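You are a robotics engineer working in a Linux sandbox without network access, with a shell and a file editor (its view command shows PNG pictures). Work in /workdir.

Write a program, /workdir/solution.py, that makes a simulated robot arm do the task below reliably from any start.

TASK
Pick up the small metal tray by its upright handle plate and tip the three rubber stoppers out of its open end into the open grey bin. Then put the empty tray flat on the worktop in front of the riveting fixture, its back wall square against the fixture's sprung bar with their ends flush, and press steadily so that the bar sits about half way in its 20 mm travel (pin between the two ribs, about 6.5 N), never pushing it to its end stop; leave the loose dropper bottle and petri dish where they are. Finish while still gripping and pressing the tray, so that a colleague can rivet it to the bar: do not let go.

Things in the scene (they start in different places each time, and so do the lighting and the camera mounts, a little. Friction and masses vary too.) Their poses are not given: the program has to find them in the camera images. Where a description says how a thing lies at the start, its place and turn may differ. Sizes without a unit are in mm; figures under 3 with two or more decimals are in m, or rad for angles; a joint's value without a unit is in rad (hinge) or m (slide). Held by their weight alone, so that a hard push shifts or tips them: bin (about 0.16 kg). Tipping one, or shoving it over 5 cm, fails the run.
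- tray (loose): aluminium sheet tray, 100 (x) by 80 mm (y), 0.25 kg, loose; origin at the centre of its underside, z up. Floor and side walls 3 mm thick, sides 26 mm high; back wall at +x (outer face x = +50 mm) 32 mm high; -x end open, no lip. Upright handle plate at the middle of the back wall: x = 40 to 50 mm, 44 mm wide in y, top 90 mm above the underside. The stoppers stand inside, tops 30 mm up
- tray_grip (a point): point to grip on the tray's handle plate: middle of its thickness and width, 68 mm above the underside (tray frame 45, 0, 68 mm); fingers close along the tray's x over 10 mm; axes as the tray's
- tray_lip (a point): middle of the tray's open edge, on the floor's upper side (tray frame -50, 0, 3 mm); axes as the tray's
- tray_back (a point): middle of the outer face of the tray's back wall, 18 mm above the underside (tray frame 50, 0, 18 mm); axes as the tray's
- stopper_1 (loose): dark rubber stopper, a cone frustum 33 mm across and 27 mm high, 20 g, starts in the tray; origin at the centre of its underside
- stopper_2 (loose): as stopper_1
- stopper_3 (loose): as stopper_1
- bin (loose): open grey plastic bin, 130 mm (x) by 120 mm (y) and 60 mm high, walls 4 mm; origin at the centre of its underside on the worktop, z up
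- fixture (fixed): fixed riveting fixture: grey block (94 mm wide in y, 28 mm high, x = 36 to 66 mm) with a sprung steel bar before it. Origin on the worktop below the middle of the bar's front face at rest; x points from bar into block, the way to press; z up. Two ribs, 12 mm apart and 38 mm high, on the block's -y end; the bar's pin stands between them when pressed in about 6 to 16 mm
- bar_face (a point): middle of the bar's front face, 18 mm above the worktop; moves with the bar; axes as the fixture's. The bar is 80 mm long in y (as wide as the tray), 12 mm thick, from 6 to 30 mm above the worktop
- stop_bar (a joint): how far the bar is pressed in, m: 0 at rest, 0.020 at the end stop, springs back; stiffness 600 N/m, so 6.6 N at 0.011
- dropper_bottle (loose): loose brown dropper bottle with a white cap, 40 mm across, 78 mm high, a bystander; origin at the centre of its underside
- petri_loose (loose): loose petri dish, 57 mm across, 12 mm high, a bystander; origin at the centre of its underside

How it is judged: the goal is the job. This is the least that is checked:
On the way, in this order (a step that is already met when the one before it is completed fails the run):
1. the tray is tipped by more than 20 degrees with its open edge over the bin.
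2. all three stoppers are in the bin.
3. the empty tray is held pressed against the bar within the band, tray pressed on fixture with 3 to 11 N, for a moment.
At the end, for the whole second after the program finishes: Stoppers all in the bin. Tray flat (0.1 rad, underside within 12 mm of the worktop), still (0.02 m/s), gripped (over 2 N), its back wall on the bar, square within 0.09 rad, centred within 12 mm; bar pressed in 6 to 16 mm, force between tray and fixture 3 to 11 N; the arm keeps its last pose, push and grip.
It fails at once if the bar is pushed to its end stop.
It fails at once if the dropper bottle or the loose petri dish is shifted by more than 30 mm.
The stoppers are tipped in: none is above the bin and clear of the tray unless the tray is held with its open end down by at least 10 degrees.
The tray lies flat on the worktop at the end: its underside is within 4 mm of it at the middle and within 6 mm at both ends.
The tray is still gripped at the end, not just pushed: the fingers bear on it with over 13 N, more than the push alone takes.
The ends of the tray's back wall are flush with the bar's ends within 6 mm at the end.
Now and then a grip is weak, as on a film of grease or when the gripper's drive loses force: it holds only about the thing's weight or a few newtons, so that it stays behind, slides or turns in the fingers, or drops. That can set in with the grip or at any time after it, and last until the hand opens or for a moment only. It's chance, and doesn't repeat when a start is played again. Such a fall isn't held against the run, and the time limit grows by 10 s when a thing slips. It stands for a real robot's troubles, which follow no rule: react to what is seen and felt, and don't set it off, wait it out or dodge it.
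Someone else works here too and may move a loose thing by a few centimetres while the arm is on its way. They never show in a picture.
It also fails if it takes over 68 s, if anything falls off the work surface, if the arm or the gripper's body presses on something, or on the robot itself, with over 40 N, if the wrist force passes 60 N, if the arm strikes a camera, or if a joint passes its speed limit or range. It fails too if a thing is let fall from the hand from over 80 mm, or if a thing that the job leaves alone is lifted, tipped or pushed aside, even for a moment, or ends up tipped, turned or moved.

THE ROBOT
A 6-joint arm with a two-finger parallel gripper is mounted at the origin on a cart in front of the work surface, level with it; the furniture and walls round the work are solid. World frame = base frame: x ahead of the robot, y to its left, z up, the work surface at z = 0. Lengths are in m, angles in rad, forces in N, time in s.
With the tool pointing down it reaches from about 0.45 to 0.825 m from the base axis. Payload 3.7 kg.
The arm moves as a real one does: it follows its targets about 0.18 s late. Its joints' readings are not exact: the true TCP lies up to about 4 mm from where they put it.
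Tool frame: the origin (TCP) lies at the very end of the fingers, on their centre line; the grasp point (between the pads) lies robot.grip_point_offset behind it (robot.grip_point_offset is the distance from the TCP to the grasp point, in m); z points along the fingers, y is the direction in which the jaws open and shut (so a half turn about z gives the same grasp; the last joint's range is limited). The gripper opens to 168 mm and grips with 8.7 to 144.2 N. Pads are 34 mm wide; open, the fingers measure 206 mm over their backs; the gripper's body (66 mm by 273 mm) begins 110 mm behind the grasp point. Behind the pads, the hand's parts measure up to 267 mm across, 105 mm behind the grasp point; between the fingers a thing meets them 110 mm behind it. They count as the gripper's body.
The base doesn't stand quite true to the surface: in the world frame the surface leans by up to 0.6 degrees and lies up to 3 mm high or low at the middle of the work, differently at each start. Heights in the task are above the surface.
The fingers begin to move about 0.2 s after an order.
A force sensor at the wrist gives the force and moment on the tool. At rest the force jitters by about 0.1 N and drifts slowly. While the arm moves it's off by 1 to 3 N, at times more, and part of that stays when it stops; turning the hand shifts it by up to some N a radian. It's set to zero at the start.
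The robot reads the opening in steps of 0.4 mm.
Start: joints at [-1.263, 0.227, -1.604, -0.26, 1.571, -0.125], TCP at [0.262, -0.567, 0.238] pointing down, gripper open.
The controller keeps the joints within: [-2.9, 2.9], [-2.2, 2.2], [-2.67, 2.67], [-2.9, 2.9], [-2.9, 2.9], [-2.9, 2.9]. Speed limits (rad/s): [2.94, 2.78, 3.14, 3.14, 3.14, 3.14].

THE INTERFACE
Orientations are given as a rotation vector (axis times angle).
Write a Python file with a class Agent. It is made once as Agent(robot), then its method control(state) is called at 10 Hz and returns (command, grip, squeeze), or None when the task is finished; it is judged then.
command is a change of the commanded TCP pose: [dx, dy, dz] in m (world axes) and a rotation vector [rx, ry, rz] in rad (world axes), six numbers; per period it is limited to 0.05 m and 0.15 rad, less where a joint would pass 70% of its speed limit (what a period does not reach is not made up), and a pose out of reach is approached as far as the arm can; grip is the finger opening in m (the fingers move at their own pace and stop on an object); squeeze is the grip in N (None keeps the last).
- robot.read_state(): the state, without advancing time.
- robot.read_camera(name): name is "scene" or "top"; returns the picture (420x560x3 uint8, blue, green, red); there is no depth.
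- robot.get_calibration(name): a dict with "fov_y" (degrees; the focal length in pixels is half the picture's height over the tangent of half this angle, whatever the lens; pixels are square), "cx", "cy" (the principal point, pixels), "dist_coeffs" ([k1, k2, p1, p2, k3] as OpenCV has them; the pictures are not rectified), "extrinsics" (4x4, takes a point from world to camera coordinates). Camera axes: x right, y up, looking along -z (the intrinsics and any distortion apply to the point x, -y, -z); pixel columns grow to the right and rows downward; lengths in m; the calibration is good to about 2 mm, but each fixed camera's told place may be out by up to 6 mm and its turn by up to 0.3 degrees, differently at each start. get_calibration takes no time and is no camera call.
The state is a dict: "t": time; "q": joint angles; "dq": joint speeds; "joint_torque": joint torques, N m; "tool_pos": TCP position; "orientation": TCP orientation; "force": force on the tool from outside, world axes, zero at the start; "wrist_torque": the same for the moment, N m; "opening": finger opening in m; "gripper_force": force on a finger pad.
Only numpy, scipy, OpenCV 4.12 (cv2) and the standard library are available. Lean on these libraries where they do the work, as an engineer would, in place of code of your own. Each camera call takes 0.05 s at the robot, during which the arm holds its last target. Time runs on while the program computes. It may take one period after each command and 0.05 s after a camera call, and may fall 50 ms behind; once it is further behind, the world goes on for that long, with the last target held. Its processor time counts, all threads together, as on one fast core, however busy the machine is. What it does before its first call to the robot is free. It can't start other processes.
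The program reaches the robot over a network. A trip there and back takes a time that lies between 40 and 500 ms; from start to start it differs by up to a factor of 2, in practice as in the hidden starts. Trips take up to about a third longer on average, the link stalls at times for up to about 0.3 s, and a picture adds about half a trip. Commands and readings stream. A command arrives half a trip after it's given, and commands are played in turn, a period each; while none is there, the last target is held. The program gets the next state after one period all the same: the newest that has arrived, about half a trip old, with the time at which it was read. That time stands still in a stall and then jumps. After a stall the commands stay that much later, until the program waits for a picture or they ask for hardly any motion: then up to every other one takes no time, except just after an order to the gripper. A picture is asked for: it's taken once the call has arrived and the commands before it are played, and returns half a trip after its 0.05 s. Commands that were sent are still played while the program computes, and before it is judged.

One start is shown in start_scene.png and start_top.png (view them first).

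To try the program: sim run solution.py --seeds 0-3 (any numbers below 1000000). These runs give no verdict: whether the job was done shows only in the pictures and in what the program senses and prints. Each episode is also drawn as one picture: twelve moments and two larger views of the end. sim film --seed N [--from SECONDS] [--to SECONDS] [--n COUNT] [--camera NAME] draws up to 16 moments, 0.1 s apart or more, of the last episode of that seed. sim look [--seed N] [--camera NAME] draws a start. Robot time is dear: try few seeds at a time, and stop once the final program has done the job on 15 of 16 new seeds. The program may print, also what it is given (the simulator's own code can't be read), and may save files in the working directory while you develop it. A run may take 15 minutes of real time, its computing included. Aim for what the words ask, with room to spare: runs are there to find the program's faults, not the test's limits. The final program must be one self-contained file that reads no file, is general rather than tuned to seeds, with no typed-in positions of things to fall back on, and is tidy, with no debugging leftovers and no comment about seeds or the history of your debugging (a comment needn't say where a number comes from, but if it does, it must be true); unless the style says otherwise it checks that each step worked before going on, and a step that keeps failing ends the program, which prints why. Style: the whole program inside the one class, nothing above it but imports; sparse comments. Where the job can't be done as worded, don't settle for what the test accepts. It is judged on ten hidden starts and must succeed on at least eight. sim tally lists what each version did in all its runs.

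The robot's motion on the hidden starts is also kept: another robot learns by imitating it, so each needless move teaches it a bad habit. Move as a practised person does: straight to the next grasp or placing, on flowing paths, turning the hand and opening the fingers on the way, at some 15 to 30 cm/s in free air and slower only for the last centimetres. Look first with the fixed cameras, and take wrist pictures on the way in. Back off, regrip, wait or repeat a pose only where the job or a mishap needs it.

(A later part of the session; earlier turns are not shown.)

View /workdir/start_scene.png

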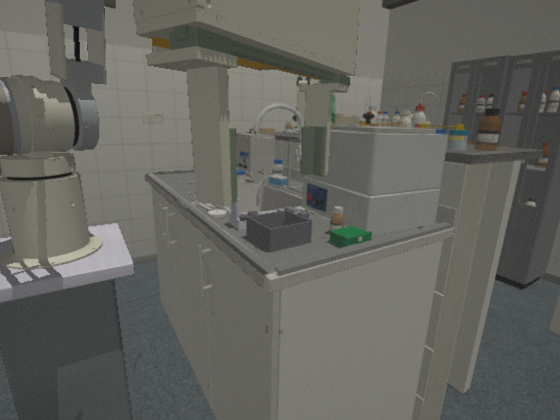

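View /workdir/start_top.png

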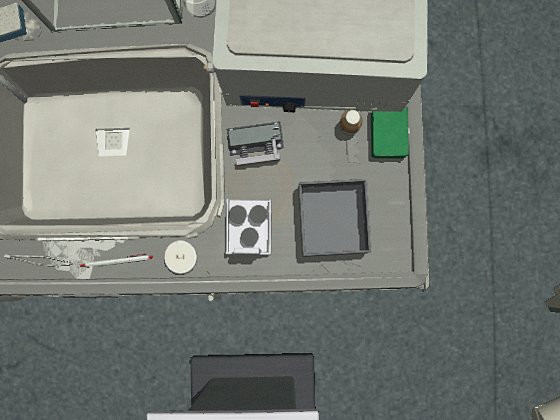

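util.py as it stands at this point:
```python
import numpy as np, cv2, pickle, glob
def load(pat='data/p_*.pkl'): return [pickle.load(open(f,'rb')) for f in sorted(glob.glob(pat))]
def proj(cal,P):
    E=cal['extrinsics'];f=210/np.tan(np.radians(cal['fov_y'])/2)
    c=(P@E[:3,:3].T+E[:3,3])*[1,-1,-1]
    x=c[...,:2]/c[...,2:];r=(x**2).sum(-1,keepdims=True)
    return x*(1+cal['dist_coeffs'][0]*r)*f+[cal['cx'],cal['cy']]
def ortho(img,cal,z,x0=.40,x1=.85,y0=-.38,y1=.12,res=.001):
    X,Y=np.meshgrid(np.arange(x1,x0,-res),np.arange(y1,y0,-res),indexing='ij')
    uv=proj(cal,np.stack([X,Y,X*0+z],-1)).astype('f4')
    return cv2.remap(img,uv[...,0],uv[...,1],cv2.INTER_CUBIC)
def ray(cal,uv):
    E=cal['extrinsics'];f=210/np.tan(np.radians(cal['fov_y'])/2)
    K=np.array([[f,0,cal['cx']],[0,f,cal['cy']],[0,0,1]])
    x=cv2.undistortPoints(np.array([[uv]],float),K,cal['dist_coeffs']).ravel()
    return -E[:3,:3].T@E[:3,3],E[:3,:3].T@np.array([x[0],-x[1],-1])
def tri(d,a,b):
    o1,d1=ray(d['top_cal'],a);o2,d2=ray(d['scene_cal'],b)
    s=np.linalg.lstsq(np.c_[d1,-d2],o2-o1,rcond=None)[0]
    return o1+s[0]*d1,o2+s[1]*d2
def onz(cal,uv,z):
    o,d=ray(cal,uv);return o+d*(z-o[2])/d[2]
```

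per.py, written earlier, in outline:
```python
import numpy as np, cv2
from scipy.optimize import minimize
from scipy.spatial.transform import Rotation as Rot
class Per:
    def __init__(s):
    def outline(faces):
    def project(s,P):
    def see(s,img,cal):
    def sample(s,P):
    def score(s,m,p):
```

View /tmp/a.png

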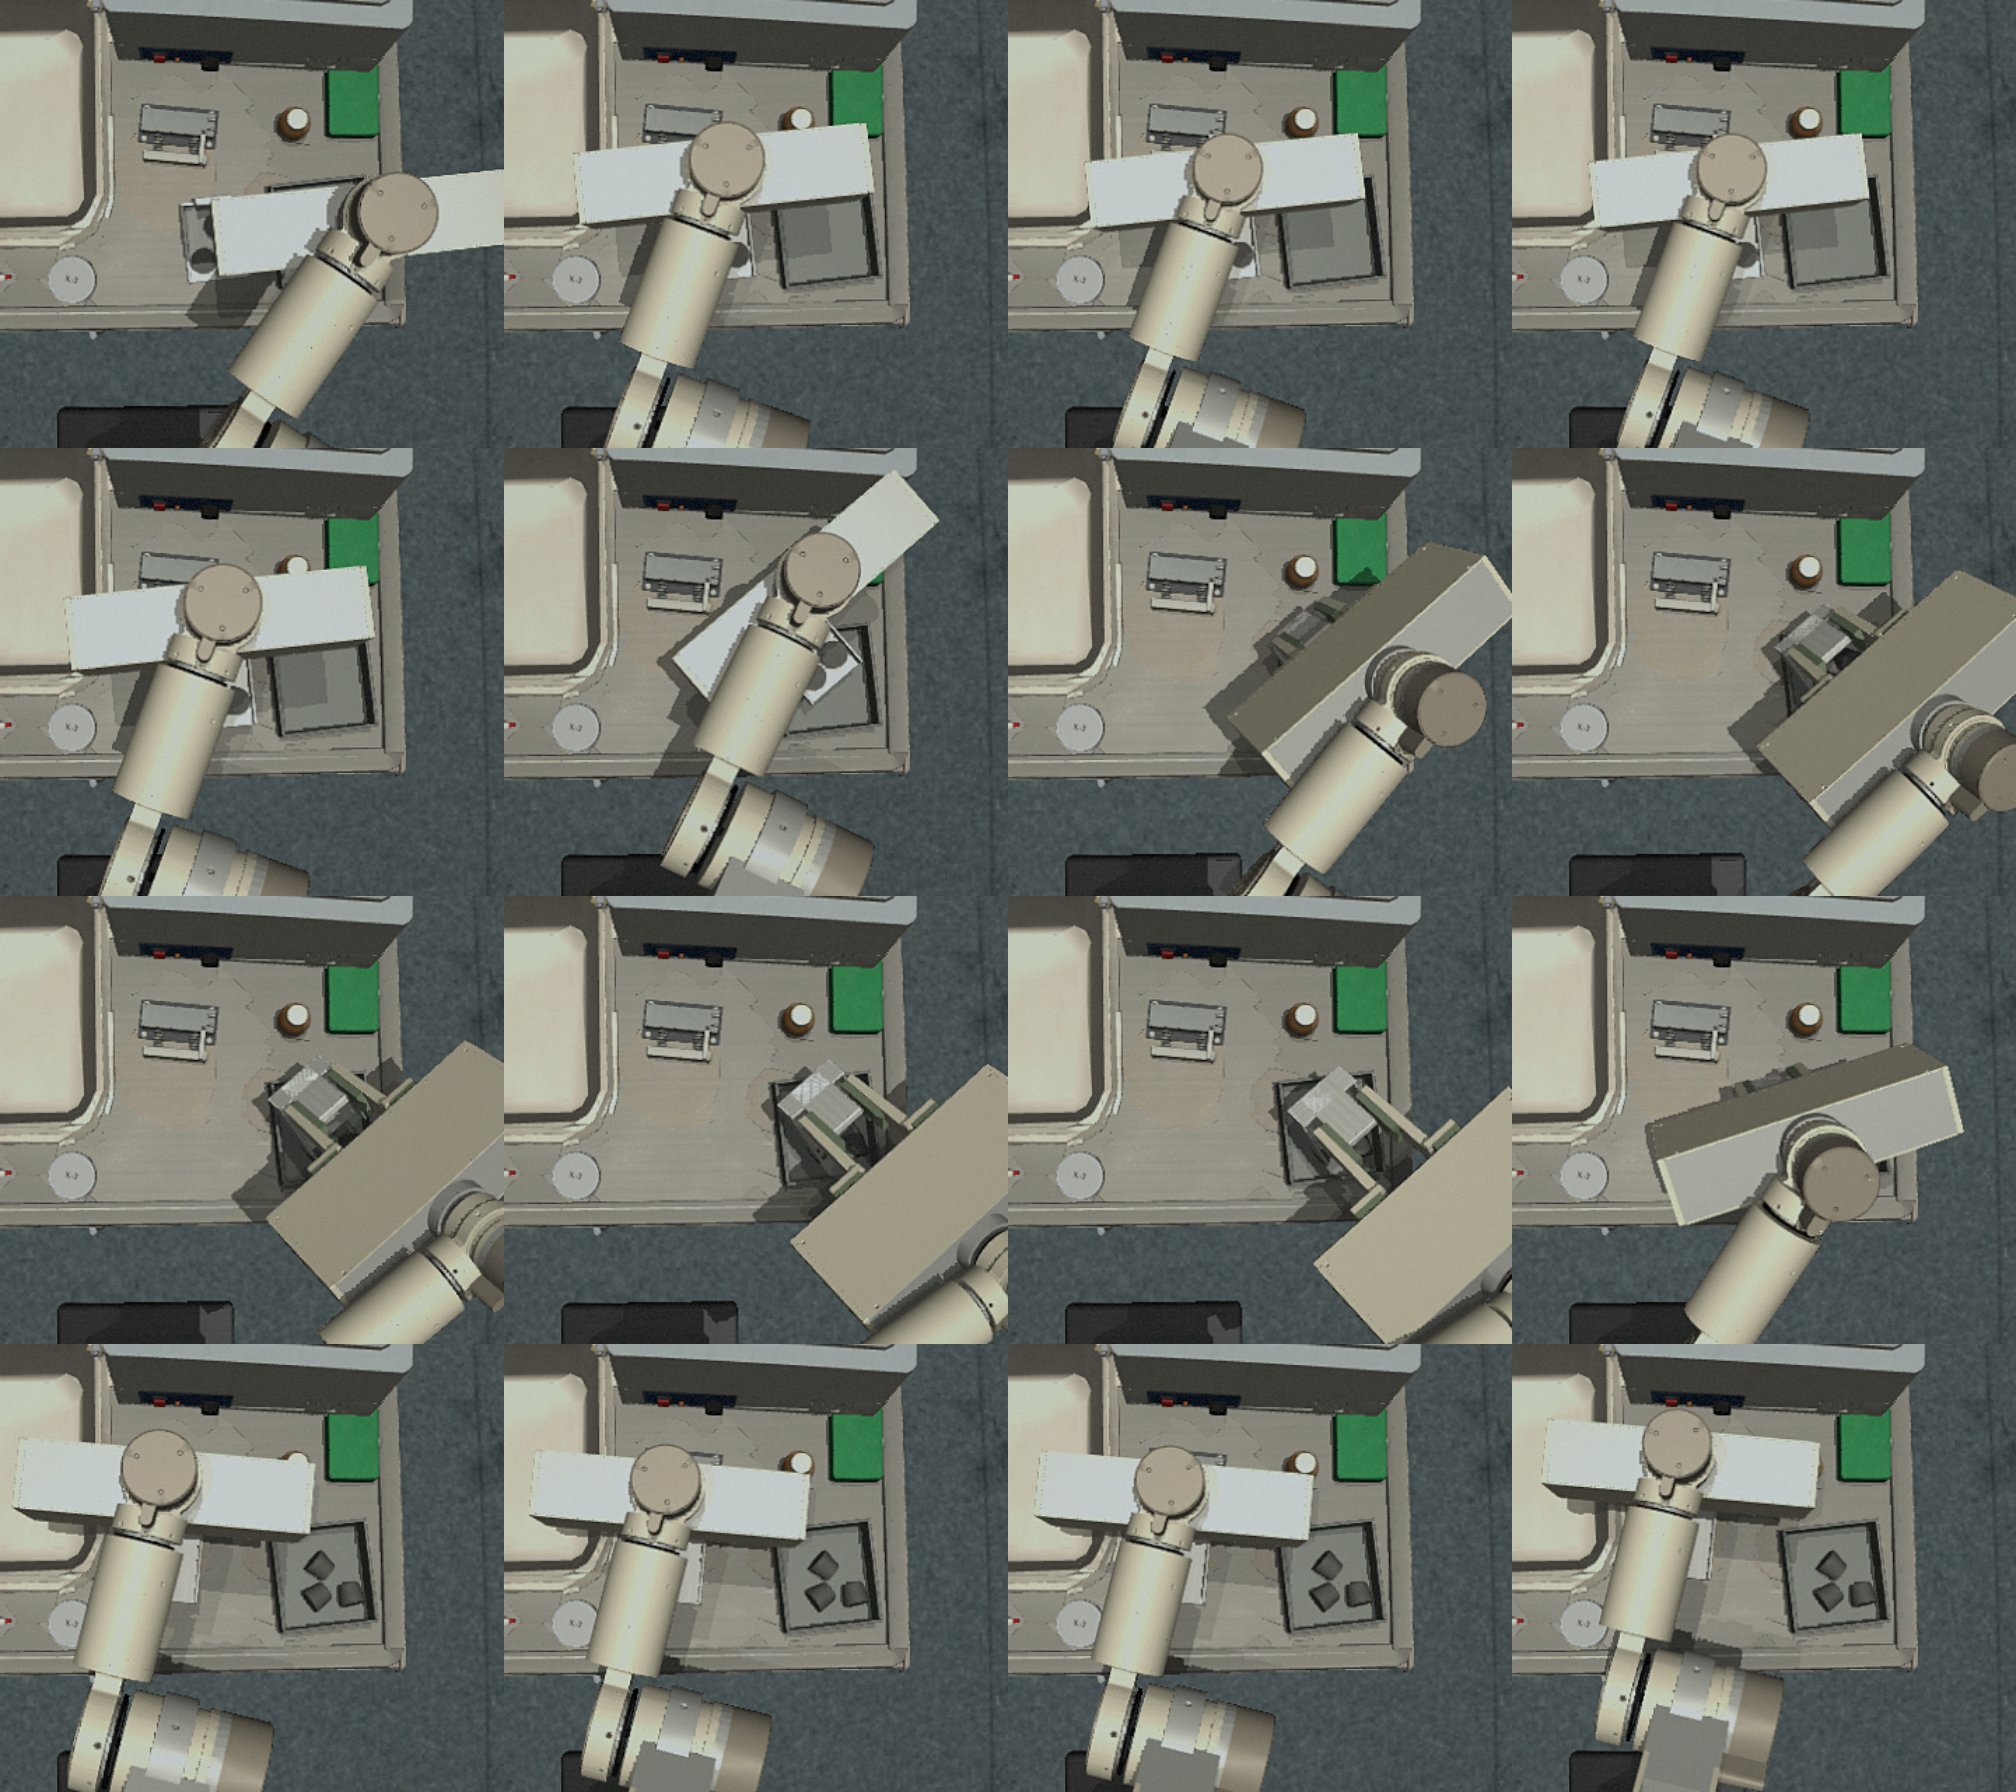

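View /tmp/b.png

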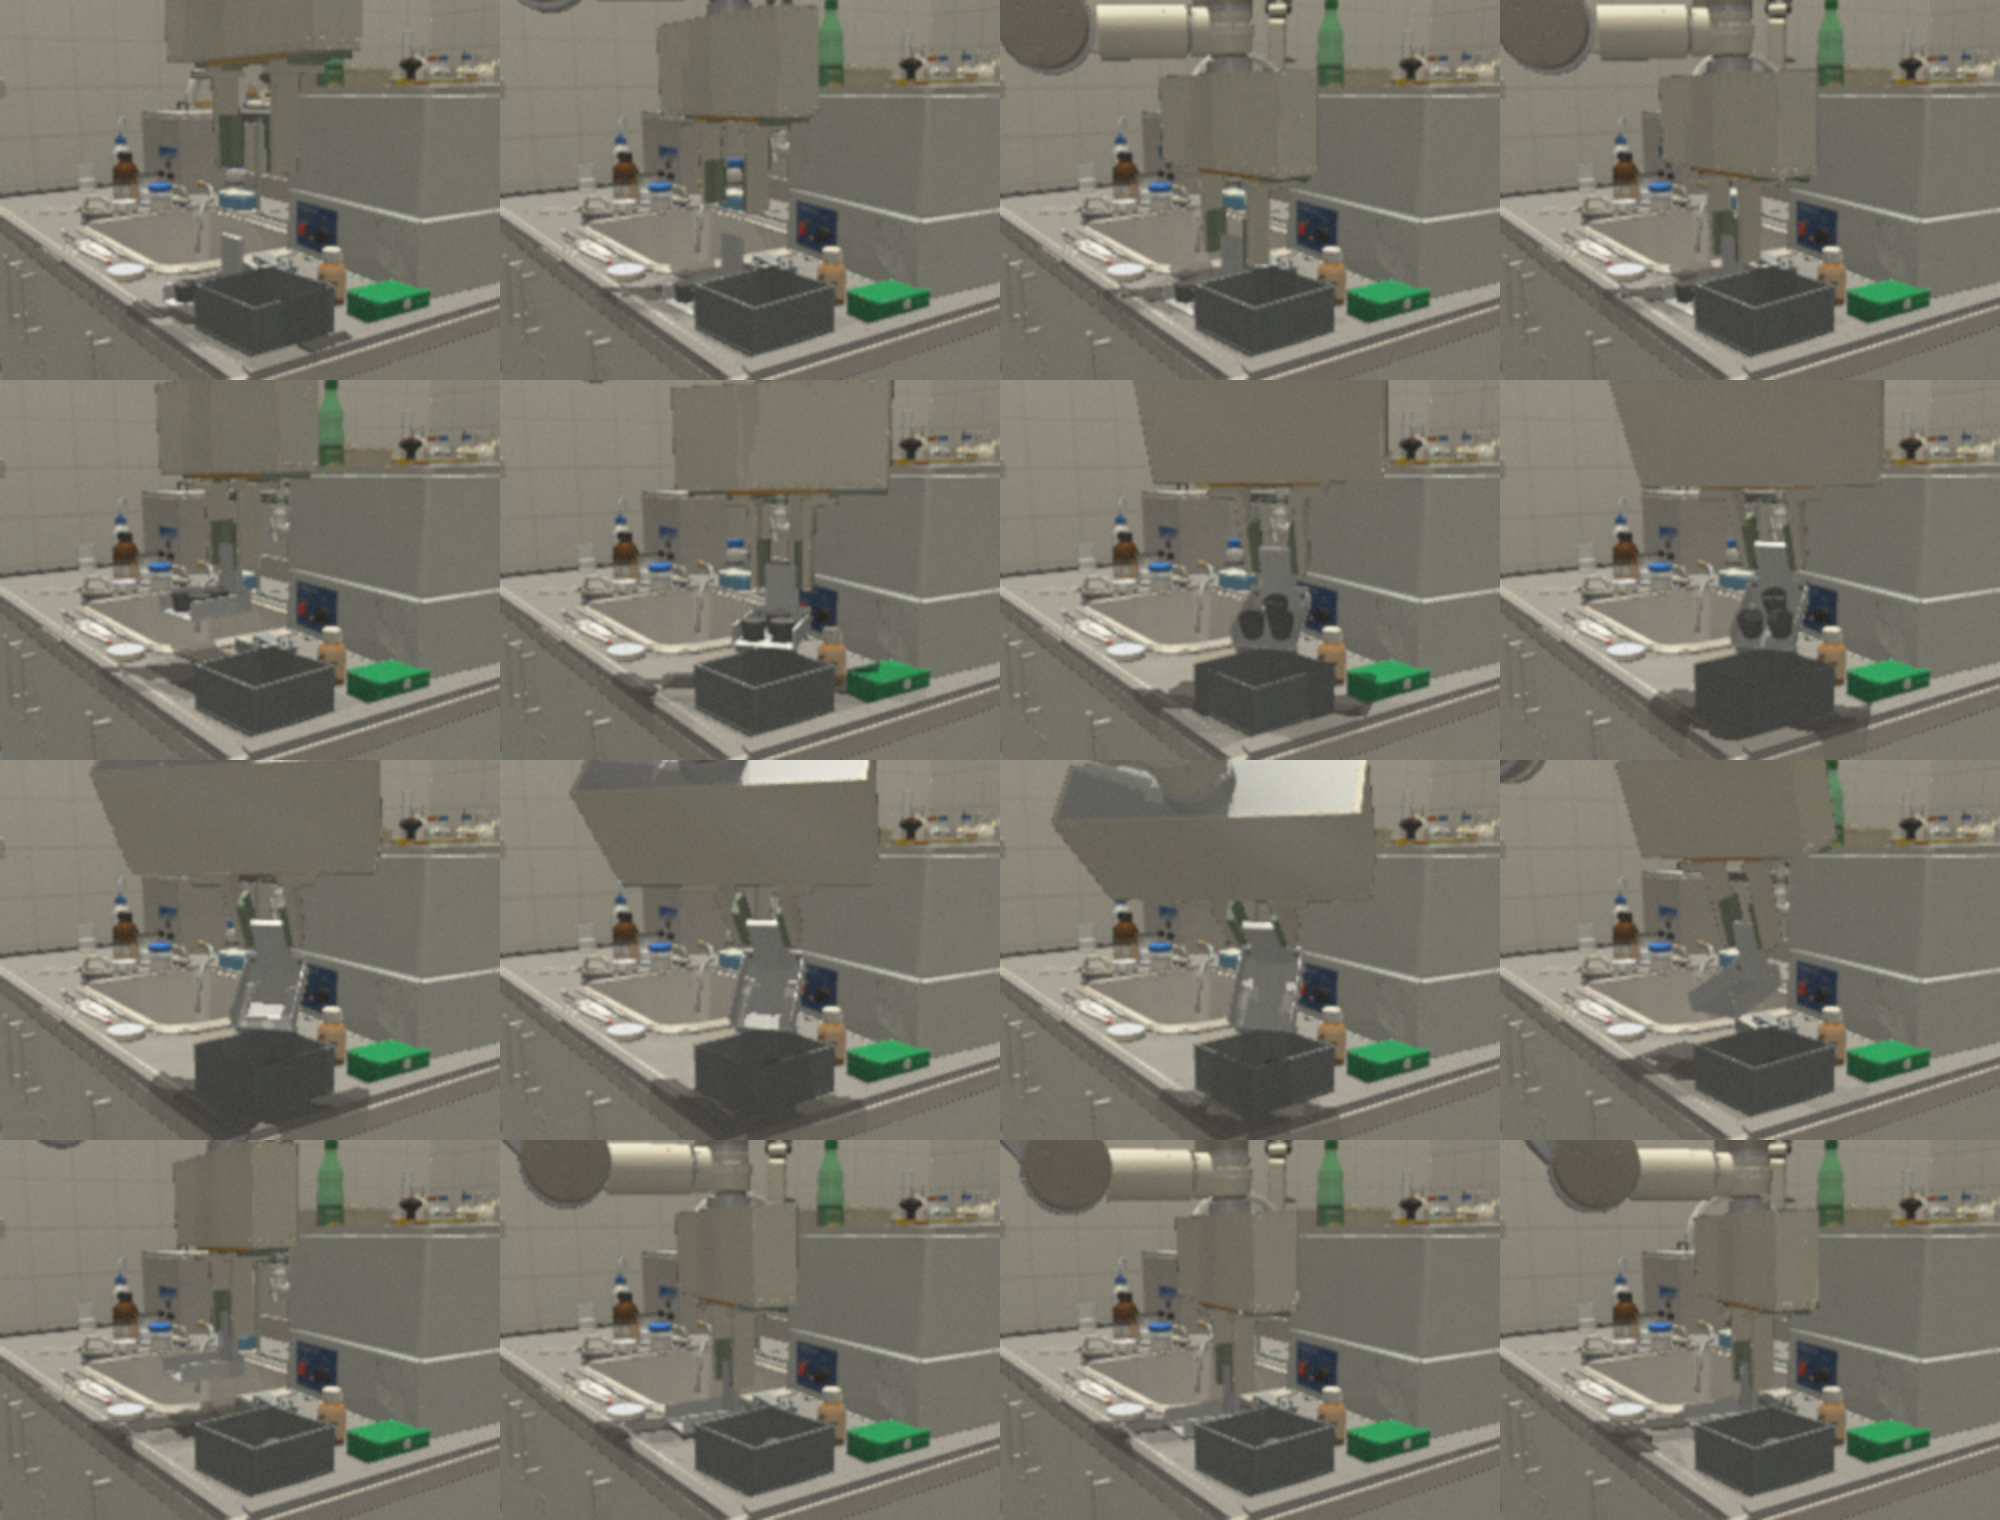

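```bash
cd /workdir; cat > kin.py <<'E'
from util import *
from scipy.spatial.transform import Rotation as Rot
from scipy.optimize import least_squares
from per import Per
np.set_printoptions(precision=4,suppress=True,linewidth=200)
log,pics,cal=pickle.load(open('data/ex1.pkl','rb'))
q=np.array([s['q'] for _,_,s in log]);p=np.array([s['tool_pos'] for _,_,s in log]);R=Rot.from_rotvec([s['orientation'] for _,_,s in log])
R1=Rot.from_euler('z',q[:,0]);a2=q[:,1];a3=a2-q[:,2];a4=a3+q[:,3]
z=R.as_matrix()[:,:,2]
d=lambda a:R1.apply(np.c_[np.sin(a),0*a,np.cos(a)])
cols=[np.tile([0,0,1.],(len(q),1)),R1.apply([1,0,0]),R1.apply([0,1,0]),d(a2),d(a3),d(a4),z,d(a3+np.pi/2),d(a2+np.pi/2)]
A=np.stack([c.ravel() for c in cols],1);x=np.linalg.lstsq(A,p.ravel(),rcond=None)[0];print(x,abs(A@x-p.ravel()).max())
A=A[:,:7];x=np.linalg.lstsq(A,p.ravel(),rcond=None)[0];print(x,abs(A@x-p.ravel()).max())
for i in(0,100,190):
  print(q[i],(Rot.from_euler('ZY',[q[i,0],a4[i]]).inv()*R[i]).as_matrix().round(3).tolist())
P=Per()
from scipy.optimize import minimize
for n,top,sc,st in pics:
  if n[0]=='t' and n not in('t0','touch') or n in('start','back'):continue
  P.see(top,cal['top']);m=Rot.from_rotvec(st['orientation']).as_matrix();yaw=np.arctan2(m[1,0],m[0,0])
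  def f(v):
    M=P.outline([(-33,33,60,130,0,'xX'),(-33,33,-130,-60,0,'xX'),(-33,33,-136.5,136.5,0,'yY')])
    M[:,0]*=v[4];M[:,2]=st['tool_pos'][2]+v[3];return -P.score(M,v[:3]+[*st['tool_pos'][:2],yaw])
  best=min((np.array([a,b,0,h,1]) for a in np.arange(-.012,.013,.002) for b in np.arange(-.012,.013,.002) for h in(.21,.225,.24)),key=f)
  r=minimize(f,best,method='Nelder-Mead',options=dict(initial_simplex=best+np.vstack([np.zeros(5),np.diag([.002,.002,.01,.01,.03])])));print(n,r.x,r.fun)
E
python kin.py
```

```text
[0.3096 0.     0.078  0.3346 0.3257 0.2302 0.3134 0.     0.    ] 7.771561172376096e-16
[ 0.3096 -0.      0.078   0.3346  0.3257  0.2302  0.3134] 6.661338147750939e-16
[-1.2631  0.2266 -1.605  -0.2595  1.5708 -0.1251] [[-0.0, 0.0, 1.0], [0.125, -0.992, 0.0], [0.992, 0.125, -0.0]]
[-0.4785  0.2606 -1.8975 -0.5882  1.5719 -1.1787] [[-0.001, 0.0, 1.0], [0.924, -0.382, 0.001], [0.382, 0.924, 0.0]]
[-0.4286  0.0748 -2.1987 -0.8498  1.6667 -0.5521] [[-0.05, 0.082, 0.995], [0.522, -0.848, 0.096], [0.851, 0.524, -0.0]]
way [ 0.0021 -0.0008 -0.0063  0.2351  1.0251] -0.7880602586402546
hover [ 0.0035 -0.0038 -0.0022  0.2369  1.0331] -0.8123148060247597
down [ 0.0048 -0.0035 -0.0008  0.2324  1.0403] -0.8003951760133865
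grip [ 0.0046 -0.0034 -0.001   0.2328  1.0413] -0.8043453909581664
up [ 0.0043 -0.0032 -0.0014  0.2362  1.0223] -0.7691857955512937
t0 [ 0.0022  0.0021 -0.0047  0.2375  1.0298] -0.643787796404667
over [ 0.0038 -0.0017 -0.0005  0.2348  1.0354] -0.711032329252126
low [ 0.0041 -0.0016 -0.0011  0.2336  1.0293] -0.729758465807053
touch [ 0.0039 -0.0014 -0.0033  0.232   1.0223] -0.7580678855245024
press [ 0.0058 -0.0017 -0.0005  0.2328  1.034 ] -0.7519095997743468
```

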